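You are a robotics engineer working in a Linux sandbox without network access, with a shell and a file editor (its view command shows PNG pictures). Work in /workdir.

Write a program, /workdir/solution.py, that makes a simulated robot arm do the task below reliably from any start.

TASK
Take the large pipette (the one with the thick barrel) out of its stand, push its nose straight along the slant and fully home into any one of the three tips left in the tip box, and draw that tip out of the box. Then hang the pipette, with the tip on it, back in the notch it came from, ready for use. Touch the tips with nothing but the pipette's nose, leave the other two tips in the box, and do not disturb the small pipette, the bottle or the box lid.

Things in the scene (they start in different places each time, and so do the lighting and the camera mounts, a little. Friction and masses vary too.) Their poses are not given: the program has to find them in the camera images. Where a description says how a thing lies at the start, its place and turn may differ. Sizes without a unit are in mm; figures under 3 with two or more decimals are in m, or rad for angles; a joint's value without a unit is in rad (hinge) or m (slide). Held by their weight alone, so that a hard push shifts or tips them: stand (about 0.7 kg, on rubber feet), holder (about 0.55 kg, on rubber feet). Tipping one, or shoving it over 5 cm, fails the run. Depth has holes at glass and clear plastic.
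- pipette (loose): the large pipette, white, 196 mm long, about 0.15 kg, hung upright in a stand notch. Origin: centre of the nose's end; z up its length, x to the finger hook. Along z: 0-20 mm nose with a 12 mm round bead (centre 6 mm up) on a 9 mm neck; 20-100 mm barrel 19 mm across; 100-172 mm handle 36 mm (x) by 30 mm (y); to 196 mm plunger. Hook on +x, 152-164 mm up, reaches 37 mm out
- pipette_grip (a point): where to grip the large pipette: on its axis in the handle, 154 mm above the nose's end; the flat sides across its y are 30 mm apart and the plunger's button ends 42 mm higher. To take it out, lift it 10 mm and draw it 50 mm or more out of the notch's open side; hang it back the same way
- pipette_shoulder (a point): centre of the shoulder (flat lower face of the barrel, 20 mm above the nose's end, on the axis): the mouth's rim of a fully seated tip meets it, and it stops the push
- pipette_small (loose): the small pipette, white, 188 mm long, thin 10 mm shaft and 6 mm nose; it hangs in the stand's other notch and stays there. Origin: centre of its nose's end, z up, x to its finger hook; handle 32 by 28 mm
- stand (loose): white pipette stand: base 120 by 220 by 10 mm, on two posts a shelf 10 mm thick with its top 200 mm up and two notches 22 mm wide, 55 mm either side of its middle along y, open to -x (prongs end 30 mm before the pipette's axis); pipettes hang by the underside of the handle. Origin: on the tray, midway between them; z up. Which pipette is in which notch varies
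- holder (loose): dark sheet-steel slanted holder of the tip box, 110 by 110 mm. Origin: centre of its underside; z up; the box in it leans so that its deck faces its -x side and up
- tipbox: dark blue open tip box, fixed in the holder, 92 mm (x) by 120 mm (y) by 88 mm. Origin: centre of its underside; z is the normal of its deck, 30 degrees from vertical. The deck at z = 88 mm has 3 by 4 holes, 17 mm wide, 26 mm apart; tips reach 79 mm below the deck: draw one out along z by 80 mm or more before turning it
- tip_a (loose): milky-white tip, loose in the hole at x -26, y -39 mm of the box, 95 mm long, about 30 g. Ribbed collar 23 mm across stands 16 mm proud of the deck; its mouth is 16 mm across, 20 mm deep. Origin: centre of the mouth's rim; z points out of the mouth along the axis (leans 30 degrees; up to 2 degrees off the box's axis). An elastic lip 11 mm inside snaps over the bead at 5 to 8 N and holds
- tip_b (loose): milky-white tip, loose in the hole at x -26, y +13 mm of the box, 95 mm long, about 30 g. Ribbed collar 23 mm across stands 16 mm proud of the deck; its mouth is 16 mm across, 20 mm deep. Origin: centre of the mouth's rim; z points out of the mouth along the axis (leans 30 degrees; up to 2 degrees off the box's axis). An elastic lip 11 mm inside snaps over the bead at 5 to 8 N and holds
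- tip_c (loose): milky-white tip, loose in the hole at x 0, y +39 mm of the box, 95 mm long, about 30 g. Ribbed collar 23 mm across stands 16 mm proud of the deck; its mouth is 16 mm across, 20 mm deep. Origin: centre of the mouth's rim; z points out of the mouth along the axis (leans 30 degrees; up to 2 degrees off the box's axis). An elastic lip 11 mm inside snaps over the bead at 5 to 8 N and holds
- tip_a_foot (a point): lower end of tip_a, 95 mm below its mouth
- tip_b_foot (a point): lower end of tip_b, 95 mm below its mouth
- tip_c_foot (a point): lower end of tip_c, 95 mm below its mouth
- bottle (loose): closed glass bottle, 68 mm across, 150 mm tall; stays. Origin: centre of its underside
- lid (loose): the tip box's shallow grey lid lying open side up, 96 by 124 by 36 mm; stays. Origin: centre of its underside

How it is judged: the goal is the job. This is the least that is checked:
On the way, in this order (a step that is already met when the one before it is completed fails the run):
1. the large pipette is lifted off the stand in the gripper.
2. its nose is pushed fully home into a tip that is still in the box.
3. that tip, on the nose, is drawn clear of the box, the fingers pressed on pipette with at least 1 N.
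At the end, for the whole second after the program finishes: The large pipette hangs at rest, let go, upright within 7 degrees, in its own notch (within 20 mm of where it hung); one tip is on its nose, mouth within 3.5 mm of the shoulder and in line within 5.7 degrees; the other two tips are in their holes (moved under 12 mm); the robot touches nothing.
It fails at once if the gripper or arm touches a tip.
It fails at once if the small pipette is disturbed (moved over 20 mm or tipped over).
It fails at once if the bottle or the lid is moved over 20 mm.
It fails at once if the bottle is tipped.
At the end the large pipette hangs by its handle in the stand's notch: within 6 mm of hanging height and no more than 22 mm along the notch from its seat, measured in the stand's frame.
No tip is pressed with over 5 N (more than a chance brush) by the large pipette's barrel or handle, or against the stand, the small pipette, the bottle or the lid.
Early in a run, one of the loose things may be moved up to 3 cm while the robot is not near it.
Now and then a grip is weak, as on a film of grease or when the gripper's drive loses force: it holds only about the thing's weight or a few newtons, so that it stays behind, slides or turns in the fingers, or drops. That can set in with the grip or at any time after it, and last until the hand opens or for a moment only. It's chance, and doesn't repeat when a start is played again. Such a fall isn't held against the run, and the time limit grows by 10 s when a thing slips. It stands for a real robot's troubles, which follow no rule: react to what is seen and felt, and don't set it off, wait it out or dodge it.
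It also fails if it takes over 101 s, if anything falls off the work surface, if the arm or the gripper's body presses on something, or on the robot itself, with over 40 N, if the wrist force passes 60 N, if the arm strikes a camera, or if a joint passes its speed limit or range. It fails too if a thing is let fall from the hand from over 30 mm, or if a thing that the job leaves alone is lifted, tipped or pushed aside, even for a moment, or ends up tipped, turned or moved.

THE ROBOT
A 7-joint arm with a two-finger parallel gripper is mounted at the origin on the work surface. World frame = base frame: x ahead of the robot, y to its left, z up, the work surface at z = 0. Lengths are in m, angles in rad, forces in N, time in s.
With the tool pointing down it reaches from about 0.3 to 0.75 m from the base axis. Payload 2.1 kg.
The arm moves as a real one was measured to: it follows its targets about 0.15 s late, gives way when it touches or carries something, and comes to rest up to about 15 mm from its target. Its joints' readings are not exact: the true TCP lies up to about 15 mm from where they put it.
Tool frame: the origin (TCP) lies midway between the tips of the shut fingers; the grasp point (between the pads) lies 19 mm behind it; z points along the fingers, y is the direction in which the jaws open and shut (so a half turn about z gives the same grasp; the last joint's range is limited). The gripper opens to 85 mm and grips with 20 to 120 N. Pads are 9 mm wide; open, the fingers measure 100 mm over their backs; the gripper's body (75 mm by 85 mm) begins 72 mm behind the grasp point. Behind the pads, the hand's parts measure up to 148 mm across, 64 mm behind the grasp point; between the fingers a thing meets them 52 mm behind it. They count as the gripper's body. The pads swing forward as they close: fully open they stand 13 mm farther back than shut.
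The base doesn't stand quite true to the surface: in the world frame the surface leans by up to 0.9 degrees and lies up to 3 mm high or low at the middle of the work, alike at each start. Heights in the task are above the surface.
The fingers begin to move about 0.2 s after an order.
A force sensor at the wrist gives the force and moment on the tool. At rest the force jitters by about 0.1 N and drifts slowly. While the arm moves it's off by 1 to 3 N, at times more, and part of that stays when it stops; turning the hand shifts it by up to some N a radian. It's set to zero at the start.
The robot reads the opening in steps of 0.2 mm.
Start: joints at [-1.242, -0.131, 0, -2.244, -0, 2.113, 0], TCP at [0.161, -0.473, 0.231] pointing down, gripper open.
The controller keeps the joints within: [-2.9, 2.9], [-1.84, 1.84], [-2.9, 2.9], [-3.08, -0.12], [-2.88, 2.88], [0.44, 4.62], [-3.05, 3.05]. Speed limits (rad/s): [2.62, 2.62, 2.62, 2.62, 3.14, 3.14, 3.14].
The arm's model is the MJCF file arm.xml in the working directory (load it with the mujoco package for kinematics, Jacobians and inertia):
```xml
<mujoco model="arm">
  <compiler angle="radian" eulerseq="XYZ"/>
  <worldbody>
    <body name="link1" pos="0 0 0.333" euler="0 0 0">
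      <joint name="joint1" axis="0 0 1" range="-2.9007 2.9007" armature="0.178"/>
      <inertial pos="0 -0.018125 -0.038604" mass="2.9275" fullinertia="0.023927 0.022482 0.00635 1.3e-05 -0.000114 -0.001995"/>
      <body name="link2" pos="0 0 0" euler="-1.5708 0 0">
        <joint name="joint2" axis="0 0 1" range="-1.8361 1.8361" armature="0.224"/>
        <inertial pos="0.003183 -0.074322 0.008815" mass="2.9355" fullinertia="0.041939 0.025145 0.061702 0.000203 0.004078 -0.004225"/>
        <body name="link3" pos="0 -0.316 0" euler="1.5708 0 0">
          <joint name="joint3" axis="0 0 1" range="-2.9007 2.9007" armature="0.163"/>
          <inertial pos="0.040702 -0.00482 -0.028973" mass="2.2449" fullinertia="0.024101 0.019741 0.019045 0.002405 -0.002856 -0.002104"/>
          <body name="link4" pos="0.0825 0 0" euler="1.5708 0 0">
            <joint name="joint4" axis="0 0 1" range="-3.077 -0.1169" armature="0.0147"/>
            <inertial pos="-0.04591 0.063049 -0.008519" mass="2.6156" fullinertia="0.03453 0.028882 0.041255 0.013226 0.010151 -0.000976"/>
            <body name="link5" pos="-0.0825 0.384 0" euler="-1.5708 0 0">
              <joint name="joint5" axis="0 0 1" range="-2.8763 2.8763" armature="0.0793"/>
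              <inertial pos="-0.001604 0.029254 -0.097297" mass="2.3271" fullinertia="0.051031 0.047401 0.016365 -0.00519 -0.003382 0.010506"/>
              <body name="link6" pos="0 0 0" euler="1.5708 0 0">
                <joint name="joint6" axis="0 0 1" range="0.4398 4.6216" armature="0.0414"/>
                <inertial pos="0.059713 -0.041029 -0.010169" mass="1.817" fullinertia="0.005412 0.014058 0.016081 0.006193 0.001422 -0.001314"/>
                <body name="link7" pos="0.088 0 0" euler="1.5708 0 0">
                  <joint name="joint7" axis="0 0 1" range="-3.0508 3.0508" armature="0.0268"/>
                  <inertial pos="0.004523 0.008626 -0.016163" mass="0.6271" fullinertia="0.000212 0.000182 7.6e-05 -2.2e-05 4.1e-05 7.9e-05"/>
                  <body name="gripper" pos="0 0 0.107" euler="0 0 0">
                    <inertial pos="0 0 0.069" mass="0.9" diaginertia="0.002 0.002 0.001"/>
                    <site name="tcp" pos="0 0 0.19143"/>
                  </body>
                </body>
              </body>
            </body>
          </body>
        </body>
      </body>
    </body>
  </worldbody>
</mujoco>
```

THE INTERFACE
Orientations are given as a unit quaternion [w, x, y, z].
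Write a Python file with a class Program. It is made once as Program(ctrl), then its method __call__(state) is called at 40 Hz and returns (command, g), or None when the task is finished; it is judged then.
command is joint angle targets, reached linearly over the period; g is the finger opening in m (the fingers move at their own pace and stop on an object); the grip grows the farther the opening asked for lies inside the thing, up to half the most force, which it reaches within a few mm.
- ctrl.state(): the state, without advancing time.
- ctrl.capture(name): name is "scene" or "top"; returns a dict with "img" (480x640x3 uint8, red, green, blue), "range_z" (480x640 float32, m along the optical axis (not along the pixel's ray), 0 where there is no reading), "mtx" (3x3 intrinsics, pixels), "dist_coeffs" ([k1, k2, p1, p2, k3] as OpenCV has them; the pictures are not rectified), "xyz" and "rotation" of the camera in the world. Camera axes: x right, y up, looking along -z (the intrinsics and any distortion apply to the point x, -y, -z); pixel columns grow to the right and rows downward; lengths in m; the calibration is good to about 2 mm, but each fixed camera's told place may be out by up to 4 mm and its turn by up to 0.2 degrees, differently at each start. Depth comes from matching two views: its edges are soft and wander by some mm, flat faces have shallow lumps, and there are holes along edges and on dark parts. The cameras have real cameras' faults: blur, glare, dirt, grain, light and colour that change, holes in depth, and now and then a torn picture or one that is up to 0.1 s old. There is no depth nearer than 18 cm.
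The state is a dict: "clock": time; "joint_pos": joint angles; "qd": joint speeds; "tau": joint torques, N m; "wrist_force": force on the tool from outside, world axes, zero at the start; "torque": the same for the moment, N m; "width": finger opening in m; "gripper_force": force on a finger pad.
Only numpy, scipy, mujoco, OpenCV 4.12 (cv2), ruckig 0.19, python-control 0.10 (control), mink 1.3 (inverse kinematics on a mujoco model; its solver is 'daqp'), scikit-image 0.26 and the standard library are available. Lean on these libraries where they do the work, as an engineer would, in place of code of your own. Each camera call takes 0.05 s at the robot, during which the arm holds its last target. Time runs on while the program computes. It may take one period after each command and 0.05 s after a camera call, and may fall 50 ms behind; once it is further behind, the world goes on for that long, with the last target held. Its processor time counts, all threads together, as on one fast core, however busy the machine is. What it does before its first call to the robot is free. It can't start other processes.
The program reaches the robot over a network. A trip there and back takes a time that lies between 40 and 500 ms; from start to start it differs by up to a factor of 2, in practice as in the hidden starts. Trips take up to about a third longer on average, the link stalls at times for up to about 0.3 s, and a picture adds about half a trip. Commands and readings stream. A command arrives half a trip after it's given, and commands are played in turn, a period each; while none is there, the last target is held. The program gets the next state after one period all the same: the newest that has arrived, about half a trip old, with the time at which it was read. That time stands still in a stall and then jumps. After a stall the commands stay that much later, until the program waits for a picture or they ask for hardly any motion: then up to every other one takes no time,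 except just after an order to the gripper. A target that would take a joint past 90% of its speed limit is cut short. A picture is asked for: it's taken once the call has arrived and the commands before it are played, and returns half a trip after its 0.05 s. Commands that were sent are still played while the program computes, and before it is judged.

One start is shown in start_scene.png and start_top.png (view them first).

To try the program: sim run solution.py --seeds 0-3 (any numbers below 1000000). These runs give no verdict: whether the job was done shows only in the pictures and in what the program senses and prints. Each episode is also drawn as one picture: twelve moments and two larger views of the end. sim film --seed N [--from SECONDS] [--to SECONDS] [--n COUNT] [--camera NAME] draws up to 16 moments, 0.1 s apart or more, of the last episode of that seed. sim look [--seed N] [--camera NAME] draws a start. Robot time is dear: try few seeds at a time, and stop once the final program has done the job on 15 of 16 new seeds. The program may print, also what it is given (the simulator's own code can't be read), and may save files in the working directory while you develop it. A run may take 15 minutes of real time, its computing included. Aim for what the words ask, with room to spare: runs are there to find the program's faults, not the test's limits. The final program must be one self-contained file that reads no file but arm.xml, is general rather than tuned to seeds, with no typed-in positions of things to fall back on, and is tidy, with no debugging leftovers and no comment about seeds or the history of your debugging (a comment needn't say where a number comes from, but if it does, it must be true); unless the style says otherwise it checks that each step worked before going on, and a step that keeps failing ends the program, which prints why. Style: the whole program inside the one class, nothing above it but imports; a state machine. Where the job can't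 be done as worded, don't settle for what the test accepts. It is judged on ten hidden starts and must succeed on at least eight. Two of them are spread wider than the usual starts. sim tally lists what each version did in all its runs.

View /workdir/start_scene.png

View /workdir/start_top.png

```bash
cd /workdir; ls -la; sim --help; sim run --help; sim look --help; sim film --help; nproc; python -V; python -c "import matplotlib; print('mpl')"
```

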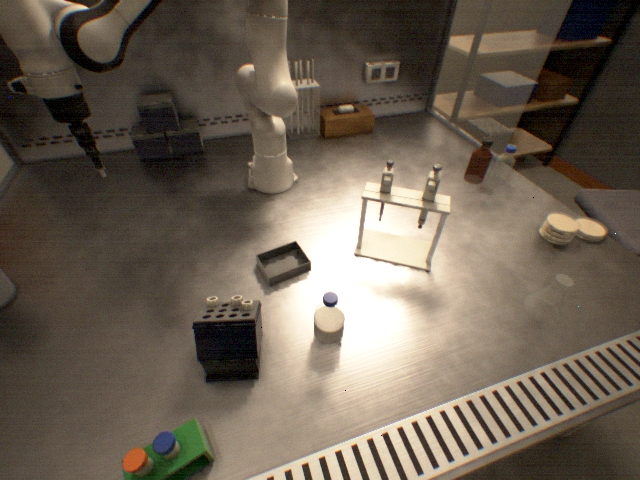

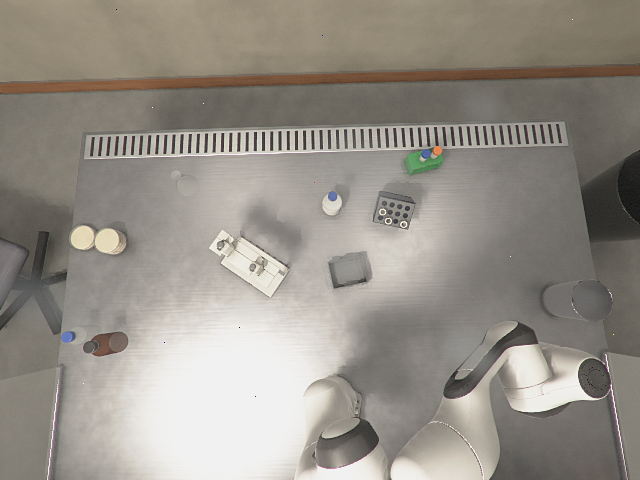

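```text
total 940
drwxr-xr-x  3 agent agent   4096 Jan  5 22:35 .
drwxr-xr-x 23 root  root    4096 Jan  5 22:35 ..
-rw-r--r--  1 agent agent   2521 Jan  1  1970 arm.xml
drwxr-xr-x  2 agent agent   4096 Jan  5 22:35 pics
-rw-r--r--  1 agent agent 535508 Jan  1  1970 start_scene.png
-rw-r--r--  1 agent agent 406164 Jan  1  1970 start_top.png
usage: sim [-h] {run,look,film,tally} ...

positional arguments:
  {run,look,film,tally}

options:
  -h, --help            show this help message and exit
usage: sim run [-h] [--seeds SEEDS] [--film] program

positional arguments:
  program

options:
  -h, --help     show this help message and exit
  --seeds SEEDS
  --film
usage: sim look [-h] [--seed SEED] [--camera CAMERA]

options:
  -h, --help       show this help message and exit
  --seed SEED
  --camera CAMERA
usage: sim film [-h] [--seed SEED] [--from START] [--to STOP] [--n N]
                [--camera CAMERA]

options:
  -h, --help       show this help message and exit
  --seed SEED
  --from START
  --to STOP
  --n N
  --camera CAMERA
4
Python 3.13.15
mpl
```

```bash
cd /workdir; mkdir -p dev data; cat > dev/grab.py <<'E'
import numpy as np, pickle, time, glob
class Program:
    def __init__(s, ctrl):
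        s.c=ctrl
    def __call__(s, st):
        out={'state':st,'scene':[],'top':[]}
        t=[st['clock']]
        for i in range(4):
            for n in ('scene','top'):
                out[n].append(s.c.capture(n)); t.append(s.c.state()['clock'])
        name='/workdir/data/g_%d.pkl'%(time.time()*1000)
        pickle.dump(out,open(name,'wb'))
        print(name,np.round(t,3))
        for n in ('scene','top'):
            print({k:np.round(v,4).tolist() for k,v in out[n][0].items() if k not in('img','range_z')})
        return None
E
time sim run dev/grab.py --seeds 0-11; ls data pics; sim tally
```

```text
seed 0: ran (3.53 s)
  peaks (forces smoothed over 0.04 s; joint_speed as a share of its limit): {'wrist_N': 0.07, 'joint_speed': 0.0}
  printed:
    /workdir/data/g_1799188569908.pkl [0.    0.2   0.475 0.758 1.033 1.317 1.592 1.867 2.15 ]
    {'mtx': [[329.5111, 0.0, 319.5], [0.0, 329.5111, 239.5], [0.0, 0.0, 1.0]], 'dist_coeffs': [-0.0091, 0.0116, 0.0, 0.0, 0.0], 'xyz': [1.0298, -0.1443, 0.7074], 'rotation': [0.7548, 0.304, 0.222, 0.5372]}
    {'mtx': [[366.73, 0.0, 320.78], [0.0, 366.79, 231.74], [0.0, 0.0, 1.0]], 'dist_coeffs': [-0.0328, 0.0366, -0.0002, 0.0, -0.0126], 'xyz': [0.3016, 0.028, 1.2802], 'rotation': [-0.6952, -0.0667, 0.0751, 0.7118]}
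seed 1: ran (3.87 s)
  peaks (forces smoothed over 0.04 s; joint_speed as a share of its limit): {'wrist_N': 0.07, 'joint_speed': 0.0}
  printed:
    /workdir/data/g_1799188570275.pkl [0.    0.225 0.567 0.883 1.2   1.517 1.842 2.167 2.475]
    {'mtx': [[329.5111, 0.0, 319.5], [0.0, 329.5111, 239.5], [0.0, 0.0, 1.0]], 'dist_coeffs': [-0.0091, 0.0116, 0.0, 0.0, 0.0], 'xyz': [1.0316, -0.1667, 0.6712], 'rotation': [0.7607, 0.3268, 0.2242, 0.514]}
    {'mtx': [[366.73, 0.0, 320.78], [0.0, 366.79, 231.74], [0.0, 0.0, 1.0]], 'dist_coeffs': [-0.0328, 0.0366, -0.0002, 0.0, -0.0126], 'xyz': [0.2867, 0.0381, 1.3027], 'rotation': [-0.6889, -0.071, 0.0764, 0.7173]}
seed 2: ran (3.74 s)
  peaks (forces smoothed over 0.04 s; joint_speed as a share of its limit): {'wrist_N': 0.07, 'joint_speed': 0.0}
  printed:
    /workdir/data/g_1799188570061.pkl [0.    0.217 0.525 0.825 1.142 1.45  1.75  2.05  2.342]
    {'mtx': [[329.5111, 0.0, 319.5], [0.0, 329.5111, 239.5], [0.0, 0.0, 1.0]], 'dist_coeffs': [-0.0091, 0.0116, 0.0, 0.0, 0.0], 'xyz': [1.0497, -0.1399, 0.695], 'rotation': [0.7511, 0.2995, 0.2344, 0.5397]}
    {'mtx': [[366.73, 0.0, 320.78], [0.0, 366.79, 231.74], [0.0, 0.0, 1.0]], 'dist_coeffs': [-0.0328, 0.0366, -0.0002, 0.0, -0.0126], 'xyz': [0.2963, 0.056, 1.3056], 'rotation': [-0.665, -0.0632, 0.0814, 0.7397]}
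seed 3: ran (4.15 s)
  peaks (forces smoothed over 0.04 s; joint_speed as a share of its limit): {'wrist_N': 0.07, 'joint_speed': 0.0}
  printed:
    /workdir/data/g_1799188570207.pkl [0.    0.25  0.608 0.958 1.3   1.675 2.025 2.392 2.75 ]
    {'mtx': [[329.5111, 0.0, 319.5], [0.0, 329.5111, 239.5], [0.0, 0.0, 1.0]], 'dist_coeffs': [-0.0091, 0.0116, 0.0, 0.0, 0.0], 'xyz': [1.0483, -0.1558, 0.6964], 'rotation': [0.7548, 0.306, 0.2277, 0.5337]}
    {'mtx': [[366.73, 0.0, 320.78], [0.0, 366.79, 231.74], [0.0, 0.0, 1.0]], 'dist_coeffs': [-0.0328, 0.0366, -0.0002, 0.0, -0.0126], 'xyz': [0.3096, 0.0391, 1.307], 'rotation': [0.7126, 0.0606, -0.0621, -0.6962]}
seed 4: ran (3.83 s)
  peaks (forces smoothed over 0.04 s; joint_speed as a share of its limit): {'wrist_N': 0.07, 'joint_speed': 0.0}
  printed:
    /workdir/data/g_1799188580794.pkl [0.    0.233 0.55  0.858 1.167 1.492 1.8   2.133 2.442]
    {'mtx': [[329.5111, 0.0, 319.5], [0.0, 329.5111, 239.5], [0.0, 0.0, 1.0]], 'dist_coeffs': [-0.0091, 0.0116, 0.0, 0.0, 0.0], 'xyz': [1.046, -0.1301, 0.694], 'rotation': [0.7489, 0.3173, 0.2379, 0.5309]}
    {'mtx': [[366.73, 0.0, 320.78], [0.0, 366.79, 231.74], [0.0, 0.0, 1.0]], 'dist_coeffs': [-0.0328, 0.0366, -0.0002, 0.0, -0.0126], 'xyz': [0.2873, 0.0253, 1.3071], 'rotation': [0.7349, 0.0719, -0.0759, -0.67]}
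seed 5: ran (3.58 s)
  peaks (forces smoothed over 0.04 s; joint_speed as a share of its limit): {'wrist_N': 0.07, 'joint_speed': 0.0}
  printed:
    /workdir/data/g_1799188580692.pkl [0.    0.208 0.5   0.783 1.058 1.342 1.625 1.925 2.2  ]
    {'mtx': [[329.5111, 0.0, 319.5], [0.0, 329.5111, 239.5], [0.0, 0.0, 1.0]], 'dist_coeffs': [-0.0091, 0.0116, 0.0, 0.0, 0.0], 'xyz': [1.0351, -0.1579, 0.6942], 'rotation': [0.7543, 0.3137, 0.2197, 0.5333]}
    {'mtx': [[366.73, 0.0, 320.78], [0.0, 366.79, 231.74], [0.0, 0.0, 1.0]], 'dist_coeffs': [-0.0328, 0.0366, -0.0002, 0.0, -0.0126], 'xyz': [0.2955, 0.0505, 1.2939], 'rotation': [-0.6646, -0.0628, 0.0767, 0.7406]}
seed 6: ran (3.61 s)
  peaks (forces smoothed over 0.04 s; joint_speed as a share of its limit): {'wrist_N': 0.07, 'joint_speed': 0.0}
  printed:
    /workdir/data/g_1799188580545.pkl [0.    0.208 0.5   0.792 1.067 1.367 1.65  1.942 2.225]
    {'mtx': [[329.5111, 0.0, 319.5], [0.0, 329.5111, 239.5], [0.0, 0.0, 1.0]], 'dist_coeffs': [-0.0091, 0.0116, 0.0, 0.0, 0.0], 'xyz': [1.0309, -0.1519, 0.7003], 'rotation': [0.761, 0.3128, 0.2216, 0.5234]}
    {'mtx': [[366.73, 0.0, 320.78], [0.0, 366.79, 231.74], [0.0, 0.0, 1.0]], 'dist_coeffs': [-0.0328, 0.0366, -0.0002, 0.0, -0.0126], 'xyz': [0.3236, 0.024, 1.2951], 'rotation': [0.7087, 0.0603, -0.0694, -0.6995]}
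seed 7: ran (3.6 s)
  peaks (forces smoothed over 0.04 s; joint_speed as a share of its limit): {'wrist_N': 0.07, 'joint_speed': 0.0}
  printed:
    /workdir/data/g_1799188580725.pkl [0.    0.208 0.5   0.783 1.075 1.367 1.65  1.925 2.225]
    {'mtx': [[329.5111, 0.0, 319.5], [0.0, 329.5111, 239.5], [0.0, 0.0, 1.0]], 'dist_coeffs': [-0.0091, 0.0116, 0.0, 0.0, 0.0], 'xyz': [1.0244, -0.1636, 0.6699], 'rotation': [0.7644, 0.3106, 0.2307, 0.5157]}
    {'mtx': [[366.73, 0.0, 320.78], [0.0, 366.79, 231.74], [0.0, 0.0, 1.0]], 'dist_coeffs': [-0.0328, 0.0366, -0.0002, 0.0, -0.0126], 'xyz': [0.2839, 0.0295, 1.2863], 'rotation': [0.7413, 0.0724, -0.0768, -0.6628]}
seed 8: ran (3.9 s)
  peaks (forces smoothed over 0.04 s; joint_speed as a share of its limit): {'wrist_N': 0.07, 'joint_speed': 0.0}
  printed:
    /workdir/data/g_1799188591516.pkl [0.    0.225 0.533 0.833 1.133 1.433 1.717 2.017 2.525]
    {'mtx': [[329.5111, 0.0, 319.5], [0.0, 329.5111, 239.5], [0.0, 0.0, 1.0]], 'dist_coeffs': [-0.0091, 0.0116, 0.0, 0.0, 0.0], 'xyz': [1.0618, -0.1467, 0.6693], 'rotation': [0.7377, 0.3257, 0.2525, 0.5347]}
    {'mtx': [[366.73, 0.0, 320.78], [0.0, 366.79, 231.74], [0.0, 0.0, 1.0]], 'dist_coeffs': [-0.0328, 0.0366, -0.0002, 0.0, -0.0126], 'xyz': [0.3176, 0.0481, 1.2967], 'rotation': [0.7135, 0.0511, -0.0784, -0.6944]}
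seed 9: ran (4.43 s)
  peaks (forces smoothed over 0.04 s; joint_speed as a share of its limit): {'wrist_N': 0.07, 'joint_speed': 0.0}
  printed:
    /workdir/data/g_1799188591613.pkl [0.    0.283 0.667 1.067 1.442 1.842 2.233 2.617 3.008]
    {'mtx': [[329.5111, 0.0, 319.5], [0.0, 329.5111, 239.5], [0.0, 0.0, 1.0]], 'dist_coeffs': [-0.0091, 0.0116, 0.0, 0.0, 0.0], 'xyz': [1.0384, -0.1386, 0.681], 'rotation': [0.7517, 0.3191, 0.2296, 0.5295]}
    {'mtx': [[366.73, 0.0, 320.78], [0.0, 366.79, 231.74], [0.0, 0.0, 1.0]], 'dist_coeffs': [-0.0328, 0.0366, -0.0002, 0.0, -0.0126], 'xyz': [0.2947, 0.037, 1.3064], 'rotation': [-0.6873, -0.0696, 0.0777, 0.7189]}
seed 10: ran (4.58 s)
  peaks (forces smoothed over 0.04 s; joint_speed as a share of its limit): {'wrist_N': 0.07, 'joint_speed': 0.0}
  printed:
    /workdir/data/g_1799188592072.pkl [0.    0.275 0.683 1.167 1.567 1.967 2.367 2.775 3.167]
    {'mtx': [[329.5111, 0.0, 319.5], [0.0, 329.5111, 239.5], [0.0, 0.0, 1.0]], 'dist_coeffs': [-0.0091, 0.0116, 0.0, 0.0, 0.0], 'xyz': [1.0329, -0.1414, 0.692], 'rotation': [0.7626, 0.3018, 0.2161, 0.5298]}
    {'mtx': [[366.73, 0.0, 320.78], [0.0, 366.79, 231.74], [0.0, 0.0, 1.0]], 'dist_coeffs': [-0.0328, 0.0366, -0.0002, 0.0, -0.0126], 'xyz': [0.3223, 0.0303, 1.3126], 'rotation': [0.7141, 0.0491, -0.0643, -0.6954]}
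seed 11: ran (4.51 s)
  peaks (forces smoothed over 0.04 s; joint_speed as a share of its limit): {'wrist_N': 0.07, 'joint_speed': 0.0}
  printed:
    /workdir/data/g_1799188592139.pkl [0.    0.275 0.683 1.083 1.475 1.892 2.3   2.675 3.092]
    {'mtx': [[329.5111, 0.0, 319.5], [0.0, 329.5111, 239.5], [0.0, 0.0, 1.0]], 'dist_coeffs': [-0.0091, 0.0116, 0.0, 0.0, 0.0], 'xyz': [1.0248, -0.1286, 0.6938], 'rotation': [0.7458, 0.3046, 0.2306, 0.5458]}
    {'mtx': [[366.73, 0.0, 320.78], [0.0, 366.79, 231.74], [0.0, 0.0, 1.0]], 'dist_coeffs': [-0.0328, 0.0366, -0.0002, 0.0, -0.0126], 'xyz': [0.2937, 0.0308, 1.3125], 'rotation': [0.7255, 0.0691, -0.0719, -0.681]}
12 run
data:
g_1799188569908.pkl
g_1799188570061.pkl
g_1799188570207.pkl
g_1799188570275.pkl
g_1799188580545.pkl
g_1799188580692.pkl
g_1799188580725.pkl
g_1799188580794.pkl
g_1799188591516.pkl
g_1799188591613.pkl
g_1799188592072.pkl
g_1799188592139.pkl

pics:
version 1, dev/grab.py: 12 runs, on seeds 0-11; peak wrist force 0 N, highest fall 0 mm, largest shift of a thing to be left alone 0 mm
The program as it stands hasn't run.

real	0m32.850s
user	0m0.024s
sys	0m0.005s
```

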